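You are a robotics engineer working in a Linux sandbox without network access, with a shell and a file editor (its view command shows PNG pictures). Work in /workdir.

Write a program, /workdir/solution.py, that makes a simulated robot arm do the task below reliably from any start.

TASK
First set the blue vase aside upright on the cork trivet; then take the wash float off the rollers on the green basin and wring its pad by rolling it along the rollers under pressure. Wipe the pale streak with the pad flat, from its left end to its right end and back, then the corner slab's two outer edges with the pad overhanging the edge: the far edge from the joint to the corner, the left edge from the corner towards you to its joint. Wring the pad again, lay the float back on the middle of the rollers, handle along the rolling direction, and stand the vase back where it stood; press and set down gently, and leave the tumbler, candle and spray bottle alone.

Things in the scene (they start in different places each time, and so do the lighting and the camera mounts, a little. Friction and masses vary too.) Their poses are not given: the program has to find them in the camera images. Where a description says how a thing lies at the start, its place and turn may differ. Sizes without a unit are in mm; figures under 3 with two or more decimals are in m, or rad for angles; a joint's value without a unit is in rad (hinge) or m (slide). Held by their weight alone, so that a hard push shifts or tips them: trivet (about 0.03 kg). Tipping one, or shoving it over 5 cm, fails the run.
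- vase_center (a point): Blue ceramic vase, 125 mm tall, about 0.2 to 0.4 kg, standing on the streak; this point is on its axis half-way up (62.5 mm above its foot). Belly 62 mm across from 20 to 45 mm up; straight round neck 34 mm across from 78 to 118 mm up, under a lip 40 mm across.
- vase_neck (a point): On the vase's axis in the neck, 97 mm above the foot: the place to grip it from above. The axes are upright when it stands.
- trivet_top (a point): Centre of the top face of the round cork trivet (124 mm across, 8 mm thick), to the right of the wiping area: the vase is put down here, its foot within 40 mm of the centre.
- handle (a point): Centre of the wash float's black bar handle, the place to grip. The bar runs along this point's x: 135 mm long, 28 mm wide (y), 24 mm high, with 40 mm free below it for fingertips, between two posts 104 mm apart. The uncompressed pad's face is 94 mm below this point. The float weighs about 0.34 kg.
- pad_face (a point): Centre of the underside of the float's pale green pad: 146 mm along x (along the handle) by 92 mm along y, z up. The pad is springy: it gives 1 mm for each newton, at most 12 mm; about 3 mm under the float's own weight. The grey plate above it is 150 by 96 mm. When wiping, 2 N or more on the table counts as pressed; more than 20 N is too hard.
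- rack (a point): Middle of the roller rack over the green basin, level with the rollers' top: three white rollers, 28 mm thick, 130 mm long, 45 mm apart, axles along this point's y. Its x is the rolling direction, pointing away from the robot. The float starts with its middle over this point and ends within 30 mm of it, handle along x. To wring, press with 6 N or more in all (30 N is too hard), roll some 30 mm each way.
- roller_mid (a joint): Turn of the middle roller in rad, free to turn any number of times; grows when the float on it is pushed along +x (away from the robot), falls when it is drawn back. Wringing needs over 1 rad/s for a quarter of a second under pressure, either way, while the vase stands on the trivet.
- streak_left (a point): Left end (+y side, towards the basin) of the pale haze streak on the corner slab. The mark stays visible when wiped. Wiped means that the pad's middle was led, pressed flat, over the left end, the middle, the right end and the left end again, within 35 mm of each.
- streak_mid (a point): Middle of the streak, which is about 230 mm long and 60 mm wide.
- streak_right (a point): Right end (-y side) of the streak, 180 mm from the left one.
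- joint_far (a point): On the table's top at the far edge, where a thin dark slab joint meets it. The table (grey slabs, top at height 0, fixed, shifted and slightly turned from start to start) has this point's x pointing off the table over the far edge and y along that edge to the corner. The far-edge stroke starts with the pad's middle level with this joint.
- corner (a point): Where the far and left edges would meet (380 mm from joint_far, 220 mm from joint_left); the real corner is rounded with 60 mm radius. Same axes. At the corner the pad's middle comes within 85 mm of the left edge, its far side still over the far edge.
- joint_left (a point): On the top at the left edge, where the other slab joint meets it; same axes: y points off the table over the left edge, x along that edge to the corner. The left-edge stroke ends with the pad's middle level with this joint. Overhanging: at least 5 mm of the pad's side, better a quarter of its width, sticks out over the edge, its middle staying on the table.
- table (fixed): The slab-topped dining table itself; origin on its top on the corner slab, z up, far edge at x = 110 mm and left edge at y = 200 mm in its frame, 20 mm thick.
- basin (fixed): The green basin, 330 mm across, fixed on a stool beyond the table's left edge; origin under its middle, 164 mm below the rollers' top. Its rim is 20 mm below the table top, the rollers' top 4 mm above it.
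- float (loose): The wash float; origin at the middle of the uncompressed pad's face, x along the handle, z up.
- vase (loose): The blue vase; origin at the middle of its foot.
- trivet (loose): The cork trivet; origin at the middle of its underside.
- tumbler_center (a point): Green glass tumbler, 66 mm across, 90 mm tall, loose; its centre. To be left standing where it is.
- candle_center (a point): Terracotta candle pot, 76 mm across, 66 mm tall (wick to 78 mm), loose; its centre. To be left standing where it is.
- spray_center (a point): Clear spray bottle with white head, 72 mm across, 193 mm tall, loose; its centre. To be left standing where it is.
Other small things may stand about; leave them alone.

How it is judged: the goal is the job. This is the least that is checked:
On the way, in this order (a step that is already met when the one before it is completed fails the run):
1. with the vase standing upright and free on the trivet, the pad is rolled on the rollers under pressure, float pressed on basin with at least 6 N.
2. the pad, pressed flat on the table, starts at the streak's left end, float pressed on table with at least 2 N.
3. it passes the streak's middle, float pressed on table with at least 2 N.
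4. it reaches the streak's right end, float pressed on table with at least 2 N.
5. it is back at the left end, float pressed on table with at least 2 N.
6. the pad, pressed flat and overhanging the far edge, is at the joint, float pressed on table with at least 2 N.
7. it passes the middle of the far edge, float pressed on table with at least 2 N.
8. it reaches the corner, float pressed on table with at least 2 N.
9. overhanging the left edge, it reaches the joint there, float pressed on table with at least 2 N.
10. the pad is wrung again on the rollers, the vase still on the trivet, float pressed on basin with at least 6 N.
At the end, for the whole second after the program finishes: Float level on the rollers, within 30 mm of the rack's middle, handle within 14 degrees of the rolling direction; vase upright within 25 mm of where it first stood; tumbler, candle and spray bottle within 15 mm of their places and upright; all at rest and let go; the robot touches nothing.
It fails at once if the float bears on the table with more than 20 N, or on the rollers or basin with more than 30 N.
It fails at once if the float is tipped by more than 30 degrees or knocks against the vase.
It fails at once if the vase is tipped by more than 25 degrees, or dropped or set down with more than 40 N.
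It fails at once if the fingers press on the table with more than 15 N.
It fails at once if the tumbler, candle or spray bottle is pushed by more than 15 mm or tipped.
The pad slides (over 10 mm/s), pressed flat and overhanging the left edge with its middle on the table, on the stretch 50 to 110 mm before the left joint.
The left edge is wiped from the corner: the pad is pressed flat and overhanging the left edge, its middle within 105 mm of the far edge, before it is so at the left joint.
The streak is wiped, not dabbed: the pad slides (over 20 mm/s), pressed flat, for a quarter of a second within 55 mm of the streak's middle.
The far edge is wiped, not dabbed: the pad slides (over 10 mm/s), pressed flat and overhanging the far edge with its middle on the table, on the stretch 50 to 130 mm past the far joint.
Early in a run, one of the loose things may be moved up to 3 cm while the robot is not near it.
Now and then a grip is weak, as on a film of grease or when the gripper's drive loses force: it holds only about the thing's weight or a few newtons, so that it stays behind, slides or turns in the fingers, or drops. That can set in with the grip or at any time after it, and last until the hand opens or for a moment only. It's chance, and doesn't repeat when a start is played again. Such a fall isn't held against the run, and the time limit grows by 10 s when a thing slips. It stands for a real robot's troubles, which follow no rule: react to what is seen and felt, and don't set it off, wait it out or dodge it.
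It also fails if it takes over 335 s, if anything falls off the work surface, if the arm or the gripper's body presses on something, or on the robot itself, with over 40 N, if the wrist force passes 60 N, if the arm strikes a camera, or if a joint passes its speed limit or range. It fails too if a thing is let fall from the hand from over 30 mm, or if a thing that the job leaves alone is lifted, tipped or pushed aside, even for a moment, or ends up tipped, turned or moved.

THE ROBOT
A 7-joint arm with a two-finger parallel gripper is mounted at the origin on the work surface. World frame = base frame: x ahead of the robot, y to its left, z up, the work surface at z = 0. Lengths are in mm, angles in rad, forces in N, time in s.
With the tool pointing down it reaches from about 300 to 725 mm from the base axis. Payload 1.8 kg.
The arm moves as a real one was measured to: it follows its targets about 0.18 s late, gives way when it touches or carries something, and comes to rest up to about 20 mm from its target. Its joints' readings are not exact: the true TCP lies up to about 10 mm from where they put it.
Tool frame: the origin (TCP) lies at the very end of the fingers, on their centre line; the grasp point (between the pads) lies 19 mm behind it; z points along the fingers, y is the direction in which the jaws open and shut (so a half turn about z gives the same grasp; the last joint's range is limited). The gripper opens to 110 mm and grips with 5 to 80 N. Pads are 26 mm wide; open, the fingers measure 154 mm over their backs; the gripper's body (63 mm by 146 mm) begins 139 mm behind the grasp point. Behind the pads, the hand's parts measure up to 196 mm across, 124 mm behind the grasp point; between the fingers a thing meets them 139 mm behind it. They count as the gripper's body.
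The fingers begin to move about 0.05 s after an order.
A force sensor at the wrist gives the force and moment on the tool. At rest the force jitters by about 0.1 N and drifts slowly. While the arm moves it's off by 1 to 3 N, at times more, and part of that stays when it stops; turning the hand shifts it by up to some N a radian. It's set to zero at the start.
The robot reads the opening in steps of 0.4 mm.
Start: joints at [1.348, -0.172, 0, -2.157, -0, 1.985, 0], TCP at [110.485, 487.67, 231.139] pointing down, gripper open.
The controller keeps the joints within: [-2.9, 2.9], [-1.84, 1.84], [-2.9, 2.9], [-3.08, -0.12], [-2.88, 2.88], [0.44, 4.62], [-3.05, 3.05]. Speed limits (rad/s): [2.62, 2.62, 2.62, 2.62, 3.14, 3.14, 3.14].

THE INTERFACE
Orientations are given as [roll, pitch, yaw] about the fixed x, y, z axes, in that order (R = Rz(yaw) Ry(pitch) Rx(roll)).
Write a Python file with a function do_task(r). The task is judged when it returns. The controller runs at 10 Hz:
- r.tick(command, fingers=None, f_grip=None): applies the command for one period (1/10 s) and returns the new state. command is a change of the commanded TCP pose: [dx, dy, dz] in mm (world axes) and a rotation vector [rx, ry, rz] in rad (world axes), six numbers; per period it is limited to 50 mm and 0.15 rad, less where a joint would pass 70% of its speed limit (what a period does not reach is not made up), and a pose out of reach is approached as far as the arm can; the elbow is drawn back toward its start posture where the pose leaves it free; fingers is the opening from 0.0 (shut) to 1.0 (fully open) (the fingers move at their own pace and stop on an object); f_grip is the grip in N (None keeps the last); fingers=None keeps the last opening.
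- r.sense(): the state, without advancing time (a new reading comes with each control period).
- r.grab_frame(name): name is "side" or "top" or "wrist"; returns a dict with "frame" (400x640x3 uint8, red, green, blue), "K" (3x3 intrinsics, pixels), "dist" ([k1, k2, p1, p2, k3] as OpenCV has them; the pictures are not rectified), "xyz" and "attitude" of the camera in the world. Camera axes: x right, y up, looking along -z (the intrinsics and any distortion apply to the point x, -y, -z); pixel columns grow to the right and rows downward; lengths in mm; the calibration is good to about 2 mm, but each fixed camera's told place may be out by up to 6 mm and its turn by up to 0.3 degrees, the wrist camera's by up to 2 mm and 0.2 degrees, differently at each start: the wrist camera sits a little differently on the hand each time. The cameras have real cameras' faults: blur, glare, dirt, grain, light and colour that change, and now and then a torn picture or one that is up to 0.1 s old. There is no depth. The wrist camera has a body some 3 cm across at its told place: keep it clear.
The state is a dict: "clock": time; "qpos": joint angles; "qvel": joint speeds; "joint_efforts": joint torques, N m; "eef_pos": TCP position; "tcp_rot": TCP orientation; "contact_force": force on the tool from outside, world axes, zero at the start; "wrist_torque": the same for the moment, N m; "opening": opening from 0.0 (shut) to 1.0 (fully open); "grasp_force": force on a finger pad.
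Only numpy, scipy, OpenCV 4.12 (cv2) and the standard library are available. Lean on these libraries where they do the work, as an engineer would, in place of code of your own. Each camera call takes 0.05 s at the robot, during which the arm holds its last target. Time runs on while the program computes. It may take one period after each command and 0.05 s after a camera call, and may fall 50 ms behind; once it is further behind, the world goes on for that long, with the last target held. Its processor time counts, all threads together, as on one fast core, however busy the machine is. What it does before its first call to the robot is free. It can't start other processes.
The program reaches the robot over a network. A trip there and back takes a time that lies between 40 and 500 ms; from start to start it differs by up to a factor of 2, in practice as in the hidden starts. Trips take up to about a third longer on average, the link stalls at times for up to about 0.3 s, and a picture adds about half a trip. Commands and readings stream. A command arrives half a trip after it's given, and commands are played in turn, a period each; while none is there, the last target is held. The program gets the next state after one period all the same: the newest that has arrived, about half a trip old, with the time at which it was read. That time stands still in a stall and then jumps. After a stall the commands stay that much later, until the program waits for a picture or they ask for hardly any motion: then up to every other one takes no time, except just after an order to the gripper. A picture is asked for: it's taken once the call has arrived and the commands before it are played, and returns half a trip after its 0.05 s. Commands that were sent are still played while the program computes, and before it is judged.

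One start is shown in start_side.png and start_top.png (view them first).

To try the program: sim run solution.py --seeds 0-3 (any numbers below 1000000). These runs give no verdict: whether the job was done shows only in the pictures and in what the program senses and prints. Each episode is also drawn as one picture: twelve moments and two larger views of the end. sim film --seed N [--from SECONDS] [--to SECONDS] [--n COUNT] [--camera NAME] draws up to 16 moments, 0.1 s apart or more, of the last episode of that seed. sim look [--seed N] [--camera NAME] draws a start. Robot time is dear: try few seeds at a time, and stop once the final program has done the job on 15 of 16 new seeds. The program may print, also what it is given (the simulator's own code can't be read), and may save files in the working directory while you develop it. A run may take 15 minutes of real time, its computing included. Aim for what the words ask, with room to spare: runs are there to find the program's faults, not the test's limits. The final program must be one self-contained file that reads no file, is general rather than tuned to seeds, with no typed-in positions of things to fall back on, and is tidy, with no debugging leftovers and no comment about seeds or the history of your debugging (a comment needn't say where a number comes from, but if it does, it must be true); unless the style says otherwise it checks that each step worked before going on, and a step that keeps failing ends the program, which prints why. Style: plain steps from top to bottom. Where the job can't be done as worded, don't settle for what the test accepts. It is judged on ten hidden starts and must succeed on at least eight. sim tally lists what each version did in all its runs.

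View /workdir/start_side.png

View /workdir/start_top.png

```bash
cd /workdir; ls -la; sim --help; sim run --help; sim look --help; sim film --help; nproc; python3 -V
```

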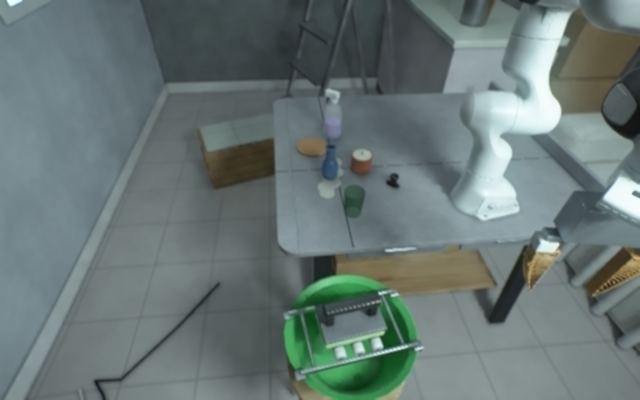

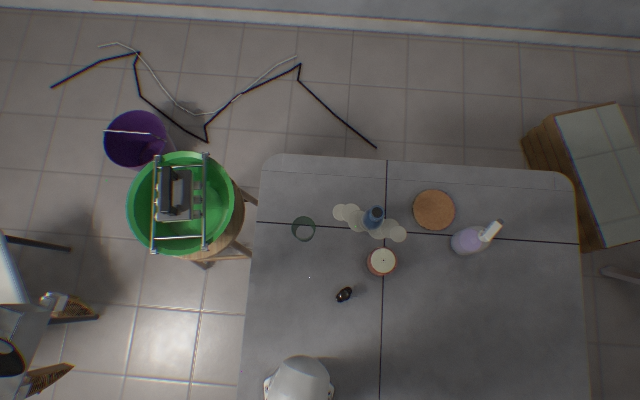

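```text
total 568
drwxr-xr-x  3 agent agent   4096 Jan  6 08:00 .
drwxr-xr-x 23 root  root    4096 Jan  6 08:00 ..
drwxr-xr-x  2 agent agent   4096 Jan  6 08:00 pics
-rw-r--r--  1 agent agent 259272 Jan  1  1970 start_side.png
-rw-r--r--  1 agent agent 307003 Jan  1  1970 start_top.png
usage: sim [-h] {run,look,film,tally} ...

positional arguments:
  {run,look,film,tally}

options:
  -h, --help            show this help message and exit
usage: sim run [-h] [--seeds SEEDS] [--film] program

positional arguments:
  program

options:
  -h, --help     show this help message and exit
  --seeds SEEDS
  --film
usage: sim look [-h] [--seed SEED] [--camera CAMERA]

options:
  -h, --help       show this help message and exit
  --seed SEED
  --camera CAMERA
usage: sim film [-h] [--seed SEED] [--from START] [--to STOP] [--n N]
                [--camera CAMERA]

options:
  -h, --help       show this help message and exit
  --seed SEED
  --from START
  --to STOP
  --n N
  --camera CAMERA
4
Python 3.13.15
```

```bash
cd /workdir; for s in 1 2 3; do sim look --seed $s; done; sim look --seed 1 --camera wrist; ls pics; sim tally; python3 -c "import matplotlib; print(matplotlib.__version__)"; pip list 2>/dev/null
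```

```text
picture: /workdir/pics/look_1.png
picture: /workdir/pics/look_2.png
picture: /workdir/pics/look_3.png
picture: /workdir/pics/look_4.png
look_1.png
look_2.png
look_3.png
look_4.png
no runs yet
Traceback (most recent call last):
  File "<string>", line 1, in <module>
    import matplotlib; print(matplotlib.__version__)
    ^^^^^^^^^^^^^^^^^
ModuleNotFoundError: No module named 'matplotlib'
```

View /workdir/pics/look_1.png

View /workdir/pics/look_2.png

View /workdir/pics/look_3.png

View /workdir/pics/look_4.png

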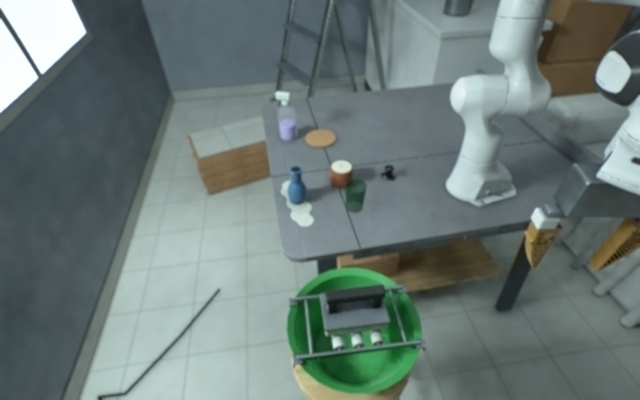

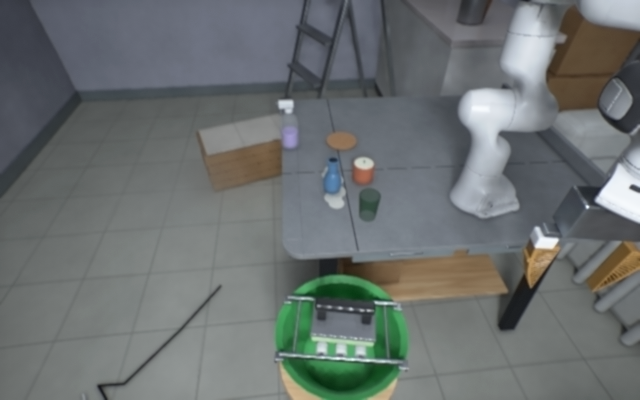

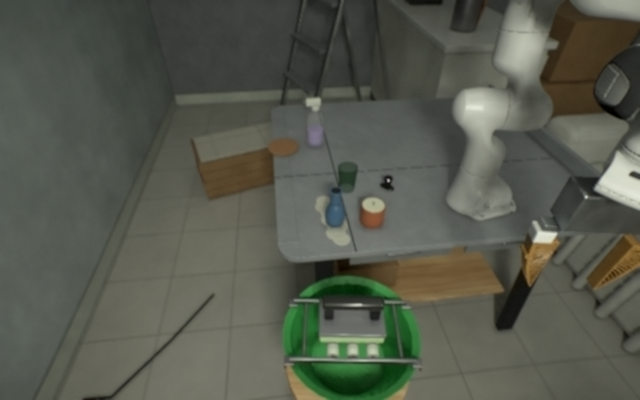

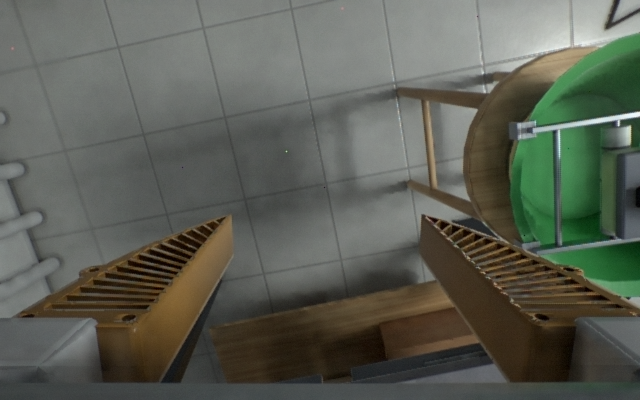

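```bash
mkdir -p /workdir/dev /workdir/data; cd /workdir; cat > dev/probe0.py <<'E'
import numpy as np, pickle, time, os
def do_task(r):
    s=r.sense(); print(s)
    out={'s':s}
    for n in ('top','side','wrist'):
        out[n]=[]
        for i in range(3 if n=='top' else 1):
            t=time.time(); f=r.grab_frame(n); out[n].append(f)
        print(n,{k:v for k,v in f.items() if k!='frame'}, r.sense()['clock'])
    i=0
    while os.path.exists(f'/workdir/data/p0_{i}.pkl'): i+=1
    pickle.dump(out,open(f'/workdir/data/p0_{i}.pkl','wb')); print('saved',i)
E
time sim run dev/probe0.py --seeds 0-1; ls data pics
```

```text
seed 0: ran (4.28 s)
  peaks (forces smoothed over 0.04 s; joint_speed as a share of its limit): {'wrist_N': 0.05, 'joint_speed': 0.0}
  printed:
    {'clock': 0.0, 'qpos': array([ 1.34799900e+00, -1.68617578e-01,  2.28338484e-06, -2.15615434e+00,
            6.08670422e-07,  1.98542210e+00,  2.13444175e-06]), 'qvel': array([-0.00169318, -0.00051505, -0.00116716, -0.00024603,  0.00079915,
            0.00271816,  0.00025795]), 'joint_efforts': array([-1.03691504e-02, -2.73946628e+01, -1.55425943e-01,  2.52662724e+01,
            7.43674243e-01,  2.65868346e+00, -4.73355464e-02]), 'eef_pos': array([110.49830223, 487.73099791, 229.88100216]), 'tcp_rot': array([-3.14159248e+00,  2.11466320e-03,  1.34799887e+00]), 'contact_force': array([0., 0., 0.]), 'wrist_torque': array([-0.00350954, -0.0022701 , -0.00527891]), 'grasp_force': 0.0, 'opening': 1.0002533936651583}
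    top {'K': array([[384.21666667,   0.        , 321.66666667],
           [  0.        , 384.09444444, 199.23888889],
           [  0.        ,   0.        ,   1.        ]]), 'dist': array([ 7.630e-03, -4.988e-02, -9.000e-05, -4.700e-04,  3.309e-02]), 'xyz': array([ 248.17228713,  -32.80961209, 1118.31696407]), 'attitude': array([ 0.22536224,  0.00231043, -1.59506979])} 1.5833
    side {'K': array([[355.35555556,   0.        , 319.5       ],
           [  0.        , 355.35555556, 199.5       ],
           [  0.        ,   0.        ,   1.        ]]), 'dist': array([-0.05,  0.06,  0.  ,  0.  ,  0.  ]), 'xyz': array([621.26368936, 804.35538294, 768.28301528]), 'attitude': array([ 0.83591539, -0.01613503,  3.01809754])} 2.1667
    wrist {'K': array([[393.47,   0.  , 317.61],
           [  0.  , 392.87, 196.28],
           [  0.  ,   0.  ,   1.  ]]), 'dist': array([-0.05395,  0.05936, -0.00029,  0.0005 , -0.01968]), 'xyz': array([120.16291806, 557.72117189, 452.13630273]), 'attitude': array([-0.21664263,  0.0003129 , -0.22256443])} 2.8083
    saved 1
seed 1: ran (3.04 s)
  peaks (forces smoothed over 0.04 s; joint_speed as a share of its limit): {'wrist_N': 0.04, 'joint_speed': 0.0}
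  printed:
    {'clock': 0.0, 'qpos': array([ 1.34800043e+00, -1.68616265e-01,  2.84218518e-07, -2.15615577e+00,
            1.01362125e-06,  1.98542589e+00, -6.99008575e-07]), 'qvel': array([-1.45204013e-03,  9.73669661e-05,  1.97899724e-03,  1.18054892e-03,
            1.00615085e-03,  1.46644634e-03,  7.30389368e-04]), 'joint_efforts': array([-8.76696584e-03, -2.73827410e+01, -1.49694711e-01,  2.52804639e+01,
            7.54294009e-01,  2.66326225e+00, -4.75222093e-02]), 'eef_pos': array([110.49854558, 487.73153182, 229.88000283]), 'tcp_rot': array([-3.14159177e+00,  2.11361213e-03,  1.34800100e+00]), 'contact_force': array([0., 0., 0.]), 'wrist_torque': array([ 0.00520928, -0.01191858,  0.00352623]), 'grasp_force': 0.0, 'opening': 1.0002533936651583}
    top {'K': array([[384.21666667,   0.        , 321.66666667],
           [  0.        , 384.09444444, 199.23888889],
           [  0.        ,   0.        ,   1.        ]]), 'dist': array([ 7.630e-03, -4.988e-02, -9.000e-05, -4.700e-04,  3.309e-02]), 'xyz': array([ 230.66626476,  -22.23706383, 1139.37636231]), 'attitude': array([ 0.23288881,  0.00992653, -1.60948138])} 0.8583
    side {'K': array([[355.35555556,   0.        , 319.5       ],
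           [  0.        , 355.35555556, 199.5       ],
           [  0.        ,   0.        ,   1.        ]]), 'dist': array([-0.05,  0.06,  0.  ,  0.  ,  0.  ]), 'xyz': array([620.83038601, 818.68428997, 782.70136226]), 'attitude': array([0.82882036, 0.01627165, 2.98479085])} 1.2833
    wrist {'K': array([[393.47,   0.  , 317.61],
           [  0.  , 392.87, 196.28],
           [  0.  ,   0.  ,   1.  ]]), 'dist': array([-0.05395,  0.05936, -0.00029,  0.0005 , -0.01968]), 'xyz': array([120.16500896, 557.72048764, 452.13581919]), 'attitude': array([-0.21664269,  0.00031292, -0.22256451])} 1.65
    saved 0
2 run
data:
p0_0.pkl
p0_1.pkl

pics:
look_1.png
look_2.png
look_3.png
look_4.png

real	0m6.110s
user	0m0.037s
sys	0m0.004s
```

```bash
cd /workdir; cat > dev/lib.py <<'E'
import numpy as np, cv2, pickle
from scipy.spatial.transform import Rotation as Rot
def camR(f): return Rot.from_euler('xyz',f['attitude']).as_matrix()@np.diag([1,-1,-1.])
def project(f,P):
    P=np.asarray(P,float); c=(P.reshape(-1,3)-f['xyz'])@camR(f)
    x,y=c[:,0]/c[:,2],c[:,1]/c[:,2]; k1,k2,p1,p2,k3=f['dist']; r2=x*x+y*y
    g=1+r2*(k1+r2*(k2+r2*k3)); K=f['K']
    u=K[0,0]*(x*g+2*p1*x*y+p2*(r2+2*x*x))+K[0,2]; v=K[1,1]*(y*g+p1*(r2+2*y*y)+2*p2*x*y)+K[1,2]
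    u[r2>1.3]=-99
    return np.stack([u,v],-1).reshape(P.shape[:-1]+(2,))
def ortho(f,x0,x1,y0,y1,z,res):
    X,Y=np.meshgrid(np.arange(x1,x0,-res),np.arange(y1,y0,-res),indexing='ij')
    uv=project(f,np.stack([X,Y,np.full_like(X,z,dtype=float)],-1)).astype(np.float32)
    return cv2.remap(f['frame'],uv[...,0],uv[...,1],cv2.INTER_CUBIC)
def save(p,im): cv2.imwrite(p,im[...,::-1])
E
cat > dev/v0.py <<'E'
import sys; sys.path.insert(0,'/workdir/dev')
from lib import *
ims=[]
for i in (1,0):
    d=pickle.load(open(f'/workdir/data/p0_{i}.pkl','rb'))
    im=ortho(d['top'][0],150,750,-450,750,0,1.0)
    for x in range(200,750,100): cv2.line(im,(0,750-x),(20,750-x),(255,0,0)); cv2.putText(im,str(x),(20,750-x),0,.4,(255,0,0))
    for y in range(-400,750,100): cv2.line(im,(750-y,0),(750-y,20),(255,0,0)); cv2.putText(im,str(y),(750-y,30),0,.4,(255,0,0))
    ims.append(im)
save('/workdir/pics/a.png',np.vstack(ims))
E
python3 dev/v0.py
```

View /workdir/pics/a.png

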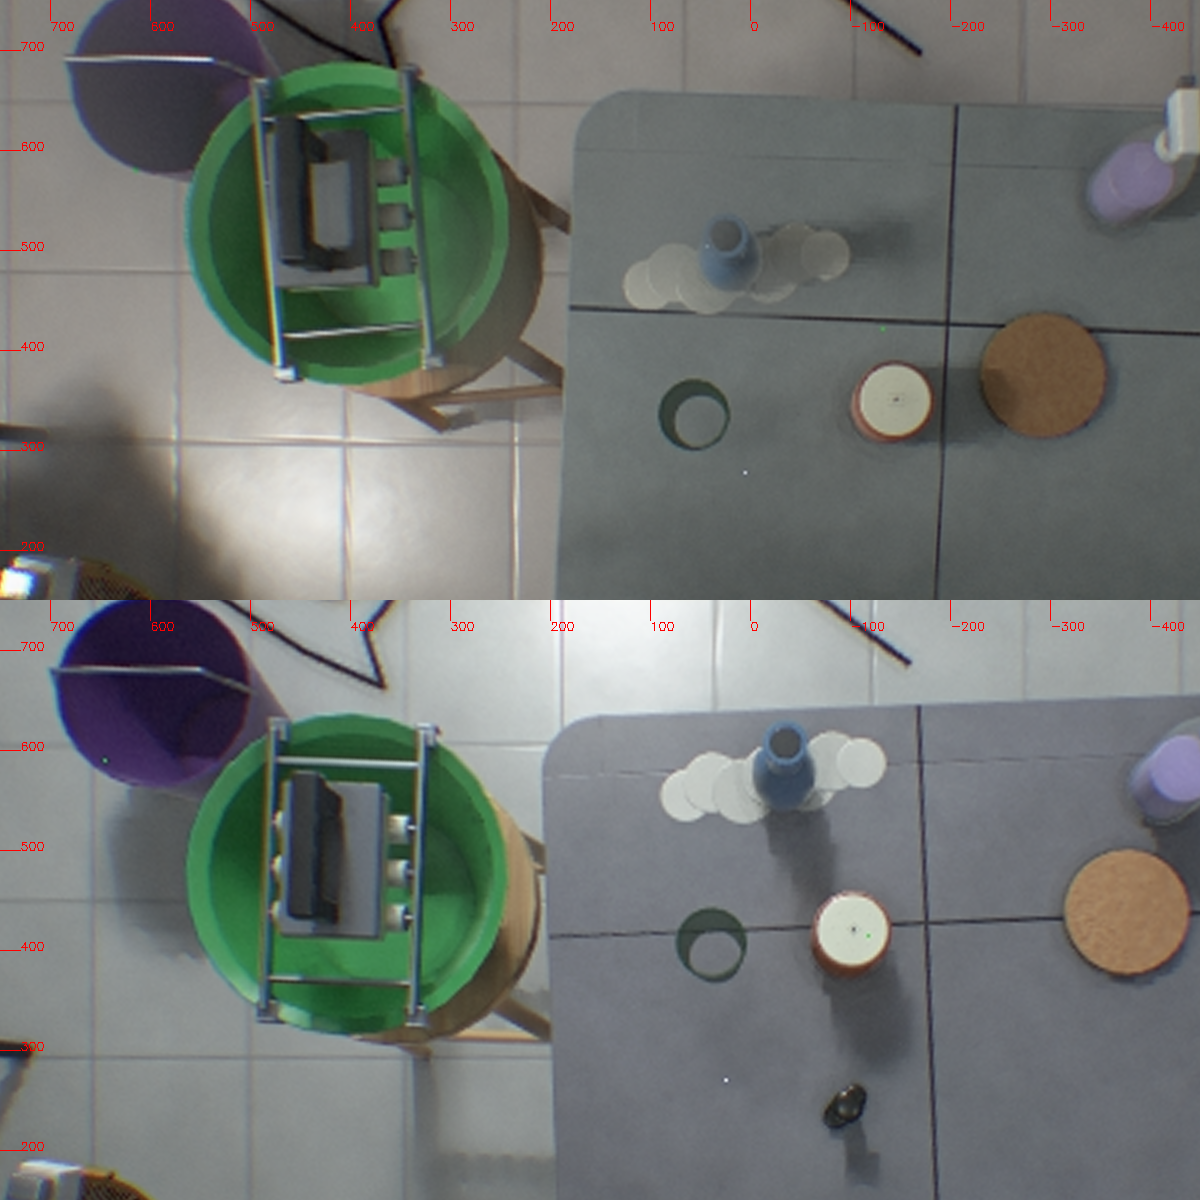

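```bash
cd /workdir; cat > dev/probe1.py <<'E'
import numpy as np, pickle, time, os
from scipy.spatial.transform import Rotation as Rot
def do_task(r):
    s=r.sense(); log=[]; frames=[]
    C={'p':s['eef_pos'].copy(),'R':Rot.from_euler('xyz',s['tcp_rot'])}
    def tick(p,R,**k):
        d=np.r_[p-C['p'],(R*C['R'].inv()).as_rotvec()]; C['p']=p.copy(); C['R']=R
        s=r.tick(d,**k); log.append((p.copy(),R.as_rotvec(),s)); return s
    def move(p,yaw,v=200,hold=12):
        p=np.array(p,float); R=Rot.from_euler('xyz',[np.pi,0,yaw]); p0,R0=C['p'].copy(),C['R']
        rv=(R*R0.inv()).as_rotvec(); T=max(np.linalg.norm(p-p0)/v,np.linalg.norm(rv)/.7,.4)*1.5
        n=int(T*10)+1
        for i in range(1,n+1):
            u=i/n; u=u*u*(3-2*u); tick(p0+u*(p-p0),Rot.from_rotvec(rv*u)*R0)
        for i in range(hold): s=tick(p,R)
        print(round(s['clock'],1),p,'err',(s['eef_pos']-p).round(1),(Rot.from_euler('xyz',s['tcp_rot'])*R.inv()).as_rotvec().round(3),'F',s['contact_force'].round(1),s['qpos'].round(2))
    def snap(*names):
        for n in names: frames.append((n,r.grab_frame(n),r.sense()))
    snap('top','side')
    move([470,400,230],0); snap('wrist','top')
    move([490,400,150],0); snap('wrist')
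    move([520,130,230],0); snap('wrist')
    move([520,0,230],0); snap('wrist')
    move([520,0,160],0); snap('wrist')
    move([520,0,230],-1.57); snap('wrist')
    move([450,-300,250],0); snap('wrist','top','side')
    for d in ([5,0,0],[10,0,0],[5,0,0],[0,0,0],[0,5,0],[0,10,0],[0,0,0],[0,0,5],[0,0,10],[0,0,5],[0,0,0]):
        move(np.array([450,-300,250])+d,0,hold=7)
    i=0
    while os.path.exists(f'/workdir/data/p1_{i}.pkl'): i+=1
    pickle.dump((log,frames),open(f'/workdir/data/p1_{i}.pkl','wb')); print('saved',i)
E
sim run dev/probe1.py --seeds 0
```

```text
seed 0: ran (47.37 s)
  peaks (forces smoothed over 0.04 s; joint_speed as a share of its limit): {'wrist_N': 1.3, 'joint_speed': 0.3}
  printed:
    5.0 [470. 400. 230.] err [ 2.1 -1.4 -4. ] [ 0.002 -0.02   0.022] F [ 0.5 -0.8  0. ] [ 0.87  0.17 -0.17 -1.76  0.02  1.95  0.67]
    8.3 [490. 400. 150.] err [-1.7 -2.8 -5.7] [-0.019  0.009  0.002] F [ 0.8 -1.1  0.1] [ 0.77  0.3  -0.09 -1.78  0.02  2.06  0.67]
    12.4 [520. 130. 230.] err [ 9.8  5.3 -3.8] [ 0.007 -0.009 -0.016] F [ 0.6 -0.6 -0.2] [ 0.4  -0.04 -0.15 -2.02 -0.    1.99  0.27]
    15.2 [520.   0. 230.] err [ 9.1  2.6 -3.5] [ 0.004 -0.005 -0.015] F [ 0.5 -0.9  0.1] [ 0.18 -0.09 -0.17 -2.08 -0.01  1.99  0.03]
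    17.9 [520.   0. 160.] err [-3.6 -0.6 -1.8] [-0.006  0.018 -0.013] F [ 0.5 -0.8 -0.3] [ 0.09 -0.04 -0.09 -2.2  -0.01  2.14  0.02]
    23.1 [520.   0. 230.] err [ 4.4 -3.1 -8.7] [-0.011 -0.007  0.022] F [-0.1 -1.6 -0. ] [-0.   -0.1   0.   -2.1  -0.01  2.01  1.55]
    28.3 [ 450. -300.  250.] err [-0.3 -0.7 -3.9] [-0.013 -0.013 -0.013] F [ 0.6 -0.6  0. ] [-0.37 -0.08 -0.21 -2.01 -0.02  1.96 -0.56]
    31.7 [ 455. -300.  250.] err [-1.3 -2.3 -4.1] [-0.019 -0.009 -0.01 ] F [ 0.7 -0.6 -0.1] [-0.46 -0.06 -0.12 -2.   -0.02  1.96 -0.56]
    33.1 [ 460. -300.  250.] err [-1.4 -2.5 -4.2] [-0.019 -0.009 -0.008] F [ 0.8 -0.6  0.2] [-0.5  -0.05 -0.08 -1.98 -0.02  1.95 -0.56]
    34.4 [ 455. -300.  250.] err [ 1.4 -4.4 -4.3] [-0.018 -0.006 -0.013] F [ 0.6 -0.8  0.2] [-0.52 -0.05 -0.06 -1.98 -0.02  1.95 -0.56]
    35.8 [ 450. -300.  250.] err [ 3.9 -6.4 -4.5] [-0.017 -0.003 -0.013] F [ 0.7 -0.5  0.2] [-0.54 -0.05 -0.04 -1.98 -0.02  1.95 -0.57]
    37.2 [ 450. -295.  250.] err [ 5.8 -7.5 -4.7] [-0.015 -0.002 -0.006] F [ 0.8 -0.8  0.1] [-0.55 -0.05 -0.03 -1.98 -0.01  1.95 -0.57]
    38.6 [ 450. -290.  250.] err [ 7.4 -8.9 -4.6] [-0.014 -0.002 -0.   ] F [ 0.8 -0.7  0. ] [-0.55 -0.05 -0.02 -1.98 -0.01  1.94 -0.57]
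    40.0 [ 450. -300.  250.] err [ 3.5 -4.8 -4.6] [-0.014 -0.002 -0.013] F [ 0.7 -0.4 -0.1] [-0.57 -0.05 -0.02 -1.98 -0.01  1.94 -0.57]
    41.5 [ 450. -300.  255.] err [ 3.4 -5.  -8.6] [-0.014 -0.003 -0.013] F [ 0.8 -0.6 -0.1] [-0.57 -0.05 -0.02 -1.98 -0.01  1.94 -0.57]
    42.9 [ 450. -300.  260.] err [ 3.3 -5.3 -8.3] [-0.015 -0.003 -0.013] F [ 0.8 -0.7  0.1] [-0.57 -0.05 -0.02 -1.97 -0.01  1.93 -0.57]
    44.3 [ 450. -300.  255.] err [ 3.2 -5.3 -3.3] [-0.015 -0.003 -0.013] F [ 0.8 -0.6  0.2] [-0.57 -0.05 -0.02 -1.97 -0.01  1.93 -0.57]
    45.6 [ 450. -300.  250.] err [ 2.  -4.5  0. ] [-0.013  0.    -0.013] F [ 0.7 -0.6 -0.1] [-0.57 -0.05 -0.02 -1.98 -0.01  1.93 -0.57]
    saved 0
seed 0 drawn, picture: /workdir/pics/film_3_0.png
1 run
```

```bash
cd /workdir; cat > dev/v1.py <<'E'
import sys; sys.path.insert(0,'/workdir/dev')
from lib import *
np.set_printoptions(suppress=True,linewidth=200,precision=3)
log,fr=pickle.load(open('/workdir/data/p1_0.pkl','rb'))
w=[f['frame'] for n,f,s in fr if n=='wrist']+[fr[-2][1]['frame']]
save('/workdir/pics/a.png',np.vstack([np.hstack(w[i:i+2]) for i in range(0,8,2)]))
for n,f,s in fr:
    if n=='wrist':
        R=Rot.from_euler('xyz',s['tcp_rot']); print(R.inv().apply(f['xyz']-s['eef_pos']),(R.inv()*Rot.from_euler('xyz',f['attitude'])).as_euler('xyz'))
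for p,rv,s in log[:110]: print(round(s['clock'],2),p.round(1),(s['eef_pos']-p).round(1),(Rot.from_euler('xyz',s['tcp_rot'])*Rot.from_rotvec(rv).inv()).as_rotvec(),s['contact_force'].round(1))
E
python3 dev/v1.py
```

View /workdir/pics/a.png

```text
[  69.854   -6.064 -222.498] [2.928 0.001 1.57 ]
[  69.91    -6.035 -222.494] [2.928 0.001 1.571]
[  69.922   -6.077 -222.39 ] [ 2.927 -0.001  1.571]
[  69.951   -6.083 -222.387] [ 2.927 -0.001  1.571]
[  69.926   -6.057 -222.399] [ 2.927 -0.     1.571]
[  69.924   -6.042 -222.402] [ 2.927 -0.     1.571]
[  69.949   -6.083 -222.463] [ 2.928 -0.001  1.571]
1.1 [111.8 487.4 229.9] [-1.3  0.3  0. ] [0.    0.    0.005] [-0.  0.  0.]
1.2 [115.4 486.5 229.9] [-4.9  1.2 -0. ] [-0.     0.     0.018] [ 0.1  0.1 -0.1]
1.34 [121.2 485.1 229.9] [-10.7   2.6  -0. ] [-0.    0.    0.04] [ 0.1 -0.  -0.1]
1.43 [129.1 483.2 229.9] [-18.6   4.5  -0. ] [-0.    0.    0.07] [-0.  -0.2  0.1]
1.49 [138.9 480.8 229.9] [-28.4   6.9  -0. ] [-0.     0.     0.106] [-0.  -0.1 -0.1]
1.59 [150.3 478.  229.9] [-39.8   9.7  -0. ] [-0.     0.     0.149] [ 0.1 -0.   0.1]
1.67 [163.2 474.9 229.9] [-52.7  12.9  -0. ] [-0.     0.     0.198] [-0.  0. -0.]
1.85 [177.5 471.4 229.9] [-62.7  15.4  -0. ] [-0.     0.001  0.239] [-0.3  0.3 -0.3]
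1.93 [192.9 467.6 229.9] [-72.7  17.8  -0. ] [0.    0.002 0.278] [0.  0.4 0.2]
2.04 [209.3 463.6 229.9] [-79.6  19.4  -0. ] [0.001 0.003 0.306] [ 0.1  0.3 -0.2]
2.14 [226.4 459.4 229.9] [-86.1  20.5  -0.1] [0.001 0.005 0.332] [-0.7  0.8  0.1]
2.21 [244.2 455.1 229.9] [-96.   22.5  -0.1] [0.002 0.006 0.369] [-1.4  0.1  0.1]
2.3 [262.5 450.6 229.9] [-102.8   23.2   -0.4] [0.003 0.007 0.393] [-0.2  0.9  0.5]
2.38 [281.  446.1 229.9] [-110.2   23.7   -0.8] [0.003 0.009 0.419] [-0.5 -0.3 -0.5]
2.52 [299.5 441.6 229.9] [-108.6   20.6   -1.9] [0.003 0.012 0.407] [-1.  -0.3 -0.2]
2.58 [318.  437.1 229.9] [-118.    22.    -2.1] [0.003 0.013 0.441] [-0.3 -0.1  0.1]
2.68 [336.3 432.6 230. ] [-119.8   21.8   -2.1] [0.004 0.013 0.446] [-0.1 -0.  -0.7]
2.83 [354.1 428.3 230. ] [-111.3   19.6   -1.8] [0.007 0.012 0.413] [0.5 0.6 0. ]
2.88 [371.2 424.1 230. ] [-119.4   21.7   -1.7] [0.007 0.012 0.443] [ 0.3 -1.   0.2]
2.98 [387.6 420.1 230. ] [-117.3   21.4   -1.7] [0.009 0.01  0.436] [ 0.4 -1.   0.3]
3.08 [403.  416.3 230. ] [-113.9   20.8   -1.8] [0.009 0.008 0.424] [1.  0.9 0.5]
3.22 [417.3 412.9 230. ] [-102.8   18.5   -1.9] [0.009 0.004 0.386] [ 0.2 -1.2  0.5]
3.34 [430.2 409.7 230. ] [-92.5  16.5  -2.2] [ 0.009 -0.001  0.355] [ 1.8 -1.5 -0.3]
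3.45 [441.6 406.9 230. ] [-88.3  15.9  -2.8] [ 0.007 -0.005  0.347] [ 0.3 -0.4  0.5]
3.52 [451.4 404.5 230. ] [-89.   16.6  -3. ] [ 0.007 -0.007  0.348] [ 0.7  0.1 -0.7]
3.58 [459.3 402.6 230. ] [-87.   16.8  -2.9] [ 0.006 -0.011  0.34 ] [ 0.2 -0.4 -0.1]
3.72 [465.1 401.2 230. ] [-71.   13.5  -2.7] [ 0.005 -0.019  0.286] [ 0.1 -0.7  0. ]
3.84 [468.7 400.3 230. ] [-54.5   9.3  -2.8] [ 0.004 -0.023  0.232] [ 1.3 -0.4  0.3]
3.92 [470. 400. 230.] [-45.1   6.7  -3. ] [ 0.004 -0.024  0.199] [ 1.2 -0.6 -0.8]
4.02 [470. 400. 230.] [-32.7   3.5  -3.3] [ 0.003 -0.024  0.154] [ 0.6 -0.   0.3]
4.14 [470. 400. 230.] [-19.8   0.7  -3.6] [ 0.002 -0.024  0.106] [ 0.9 -1.7 -0.4]
4.19 [470. 400. 230.] [-15.4  -0.2  -3.7] [ 0.002 -0.023  0.089] [ 1.3 -1.4  0.1]
4.28 [470. 400. 230.] [-9.  -1.5 -3.8] [ 0.001 -0.023  0.066] [ 1.2 -0.9  0.4]
4.43 [470. 400. 230.] [-0.3 -3.3 -4.1] [-0.    -0.024  0.036] [ 0.7 -0.6 -0. ]
4.48 [470. 400. 230.] [ 1.4 -3.7 -4.1] [-0.001 -0.024  0.031] [ 1.  -0.5 -0.2]
4.58 [470. 400. 230.] [ 3.3 -3.9 -4.2] [-0.001 -0.024  0.025] [ 1.1 -0.8 -0.1]
4.71 [470. 400. 230.] [ 3.3 -3.1 -4.2] [-0.001 -0.023  0.023] [ 0.6 -0.9  0.1]
4.83 [470. 400. 230.] [ 2.7 -2.2 -4. ] [ 0.    -0.022  0.023] [ 0.5 -0.6 -0.2]
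4.92 [470. 400. 230.] [ 2.3 -1.7 -3.9] [ 0.001 -0.021  0.022] [ 0.8 -0.5  0.1]
5.0 [470. 400. 230.] [ 2.2 -1.4 -3.9] [ 0.002 -0.021  0.022] [ 0.6 -0.7 -0. ]
5.05 [470. 400. 230.] [ 2.1 -1.4 -4. ] [ 0.002 -0.02   0.022] [ 0.5 -0.8  0. ]
6.53 [471.1 400.  225.6] [ 0.3 -0.2  0.3] [ 0.007 -0.016  0.021] [ 0.6 -0.8 -0.1]
6.63 [474.  400.  214.1] [-2.5 -0.2 11.7] [ 0.007 -0.016  0.021] [ 0.7 -0.7  0. ]
6.73 [477.9 400.  198.5] [-6.5 -0.2 27.3] [ 0.007 -0.016  0.021] [ 0.8 -0.8  0.1]
6.86 [482.1 400.  181.5] [-10.7  -0.2  44.3] [ 0.007 -0.016  0.021] [ 0.5 -0.8 -0.1]
6.92 [486.  400.  165.9] [-14.6  -0.2  59.9] [ 0.007 -0.016  0.021] [ 0.6 -0.8  0.1]
7.02 [488.9 400.  154.4] [-17.5  -0.4  70.7] [ 0.007 -0.015  0.02 ] [ 0.6 -0.8  0.1]
7.13 [490. 400. 150.] [-18.6  -1.3  72. ] [ 0.003 -0.011  0.019] [ 0.1 -0.5  1.3]
7.22 [490. 400. 150.] [-18.4  -3.   65.6] [-0.004 -0.004  0.017] [ 0.3 -0.7  1. ]
7.34 [490. 400. 150.] [-14.5  -3.8  51.4] [-0.01  -0.     0.013] [ 1.5 -1.1  1.1]
7.43 [490. 400. 150.] [-9.7 -3.7 35.9] [-0.013 -0.     0.009] [ 0.5 -0.   0.4]
7.47 [490. 400. 150.] [-7.7 -3.7 28.4] [-0.014  0.     0.007] [ 0.5 -0.2 -0. ]
7.65 [490. 400. 150.] [-2.  -4.4  2. ] [-0.021  0.004  0.002] [ 0.5 -1.  -1.4]
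7.75 [490. 400. 150.] [-1.  -4.4 -4.7] [-0.024  0.006  0.001] [ 0.6 -0.5 -1. ]
7.84 [490. 400. 150.] [-1.1 -4.2 -5.7] [-0.024  0.007  0.001] [ 0.9 -0.6  0.5]
7.92 [490. 400. 150.] [-1.1 -3.7 -5.6] [-0.022  0.007  0.002] [ 0.8 -0.5  0.2]
8.06 [490. 400. 150.] [-1.4 -3.2 -5.6] [-0.021  0.008  0.002] [ 0.8 -0.6 -0. ]
8.15 [490. 400. 150.] [-1.5 -3.  -5.7] [-0.02   0.008  0.002] [ 0.7 -0.6  0.1]
8.25 [490. 400. 150.] [-1.6 -2.9 -5.7] [-0.02   0.009  0.002] [ 0.8 -0.9  0.2]
8.33 [490. 400. 150.] [-1.7 -2.8 -5.7] [-0.019  0.009  0.002] [ 0.8 -1.1  0.1]
9.1 [490.2 398.4 150.5] [-2.5 -0.4 -6.4] [-0.016  0.012  0.002] [ 0.7 -0.6  0.1]
9.21 [490.7 393.7 151.9] [-3.   4.3 -7.8] [-0.016  0.012  0.002] [ 0.6 -0.9  0. ]
9.31 [491.5 386.3 154.1] [ -3.8  11.7 -10. ] [-0.016  0.012  0.002] [ 0.7 -1.   0.1]
9.43 [492.6 376.5 157. ] [ -4.9  21.6 -12.9] [-0.016  0.012  0.002] [ 0.7 -0.8  0.1]
9.45 [493.9 364.5 160.5] [ -6.3  33.5 -16.5] [-0.016  0.012  0.002] [ 0.7 -0.8 -0. ]
9.6 [495.5 350.7 164.6] [ -7.4  46.8 -20.5] [-0.015  0.012  0.001] [ 0.8 -0.7  0.3]
9.64 [497.2 335.4 169.1] [ -8.6  61.7 -24.9] [-0.015  0.012  0.   ] [ 1.  -0.9  0. ]
9.8 [499.  318.9 174. ] [ -6.3  74.1 -27.4] [-0.013  0.01  -0.009] [ 0.7 -0.2  0. ]
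9.92 [501.  301.4 179.2] [ -5.   85.4 -29.8] [-0.01   0.008 -0.013] [ 0.6  0.3 -0.4]
10.02 [503.  283.4 184.6] [ -4.6  94.9 -32.4] [-0.009  0.008 -0.014] [ 0.3  0.5 -0.8]
10.12 [505. 265. 190.] [ -4.2 101.8 -34.2] [-0.007  0.008 -0.014] [ 1.4 -0.3 -0.8]
10.2 [507.  246.6 195.4] [ -4.1 108.8 -35.9] [-0.005  0.007 -0.015] [ 0.3  0.3 -0.5]
10.28 [509.  228.6 200.8] [ -3.6 114.2 -37.1] [-0.003  0.006 -0.015] [ 0.2 -0.7 -0.2]
10.38 [511.  211.1 206. ] [ -2.4 115.  -36.9] [-0.001  0.004 -0.015] [ 0.6 -0.5 -0.5]
10.48 [512.8 194.6 210.9] [ -1.1 114.  -36.3] [ 0.001  0.001 -0.016] [ 1.4 -1.3  0.3]
10.55 [514.5 179.3 215.4] [ -0.8 118.1 -37.2] [ 0.003 -0.001 -0.016] [ 1.3 -1.   0.5]
10.64 [516.1 165.5 219.5] [  0.  117.1 -36.7] [ 0.005 -0.005 -0.016] [ 1.  -1.8  0.1]
10.79 [517.4 153.5 223. ] [  2.  103.1 -32.9] [ 0.005 -0.007 -0.016] [-0.7 -1.6  0.2]
10.93 [518.5 143.7 225.9] [  3.6  88.2 -28.7] [ 0.005 -0.008 -0.016] [ 1.1 -1.6 -0.4]
11.0 [519.3 136.3 228.1] [  4.2  81.9 -26.8] [ 0.005 -0.008 -0.016] [ 1.  -1.  -0.4]
11.12 [519.8 131.6 229.5] [  5.6  66.4 -22. ] [ 0.005 -0.008 -0.017] [ 0.2 -1.8 -0.2]
11.22 [520. 130. 230.] [  6.7  53.  -17.7] [ 0.006 -0.009 -0.017] [-0.  -0.4 -0.9]
11.32 [520. 130. 230.] [  7.6  39.8 -13.6] [ 0.006 -0.009 -0.017] [ 0.2 -1.5  0.2]
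11.4 [520. 130. 230.] [  8.4  30.1 -10.7] [ 0.006 -0.009 -0.017] [ 0.8 -1.3 -0.1]
11.52 [520. 130. 230.] [ 9.3 18.8 -7.3] [ 0.007 -0.009 -0.017] [ 0.6 -1.3 -0.3]
11.62 [520. 130. 230.] [ 9.9 11.7 -5.1] [ 0.007 -0.01  -0.017] [ 0.4 -1.4  0.2]
11.72 [520. 130. 230.] [10.3  7.2 -3.8] [ 0.008 -0.01  -0.017] [ 0.7 -1.4  0.3]
11.82 [520. 130. 230.] [10.4  5.2 -3.3] [ 0.008 -0.01  -0.018] [ 0.7 -1.2 -0. ]
11.9 [520. 130. 230.] [10.4  4.7 -3.4] [ 0.008 -0.01  -0.018] [ 1.  -0.9 -0.1]
11.99 [520. 130. 230.] [10.1  4.8 -3.6] [ 0.008 -0.009 -0.017] [ 0.9 -0.6  0. ]
12.09 [520. 130. 230.] [ 9.9  5.2 -3.8] [ 0.007 -0.009 -0.017] [ 1.  -0.6  0. ]
12.21 [520. 130. 230.] [ 9.8  5.5 -3.8] [ 0.007 -0.009 -0.016] [ 0.6 -0.7  0.2]
12.32 [520. 130. 230.] [ 9.8  5.4 -3.8] [ 0.007 -0.009 -0.016] [ 0.8 -0.7 -0.2]
12.42 [520. 130. 230.] [ 9.8  5.3 -3.8] [ 0.007 -0.009 -0.016] [ 0.6 -0.6 -0.2]
13.19 [520.  126.4 230. ] [ 9.9  8.5 -3.7] [ 0.006 -0.01  -0.016] [ 0.9 -0.6 -0. ]
13.29 [520.  116.5 230. ] [ 9.9 18.4 -3.7] [ 0.006 -0.01  -0.016] [ 0.7 -0.6  0.1]
13.41 [520.  101.9 230. ] [ 9.9 32.9 -3.7] [ 0.006 -0.01  -0.016] [ 0.8 -0.9 -0. ]
13.51 [520.   84.2 230. ] [ 9.9 50.6 -3.7] [ 0.006 -0.01  -0.016] [ 0.8 -0.7  0.1]
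13.61 [520.  65. 230.] [10.  69.4 -3.8] [ 0.006 -0.01  -0.016] [ 0.8 -0.2  0.1]
13.67 [520.   45.8 230. ] [10.1 87.4 -4. ] [ 0.006 -0.009 -0.016] [0.8 0.1 0. ]
13.77 [520.   28.1 230. ] [ 10.4 100.1  -4.3] [ 0.005 -0.008 -0.015] [ 0.5 -0.7  0.6]
13.88 [520.   13.5 230. ] [ 10.8 106.4  -4.5] [ 0.006 -0.007 -0.015] [ 0.2 -0.3 -0.3]
13.98 [520.    3.6 230. ] [ 11.  104.8  -4.6] [ 0.005 -0.007 -0.014] [0.2 0.3 1.2]
14.1 [520.   0. 230.] [11.5 88.2 -4.5] [ 0.004 -0.006 -0.014] [0.4 0.5 1.1]
14.2 [520.   0. 230.] [11.8 67.2 -4.2] [ 0.004 -0.006 -0.015] [ 0.8 -0.3  0. ]
14.29 [520.   0. 230.] [11.6 47.6 -3.8] [ 0.004 -0.006 -0.016] [ 1.  -0.6  0.5]
14.4 [520.   0. 230.] [11.1 27.2 -3.5] [ 0.005 -0.006 -0.017] [ 1.2 -2.3 -0.2]
14.49 [520.   0. 230.] [10.4 13.8 -3.3] [ 0.005 -0.006 -0.018] [ 0.7 -1.3  0.2]
14.59 [520.   0. 230.] [ 9.8  4.6 -3.2] [ 0.006 -0.006 -0.019] [ 0.8 -1.5 -0.2]
14.68 [520.   0. 230.] [ 9.5  1.  -3.2] [ 0.006 -0.006 -0.019] [ 0.6 -1.2 -0. ]
```

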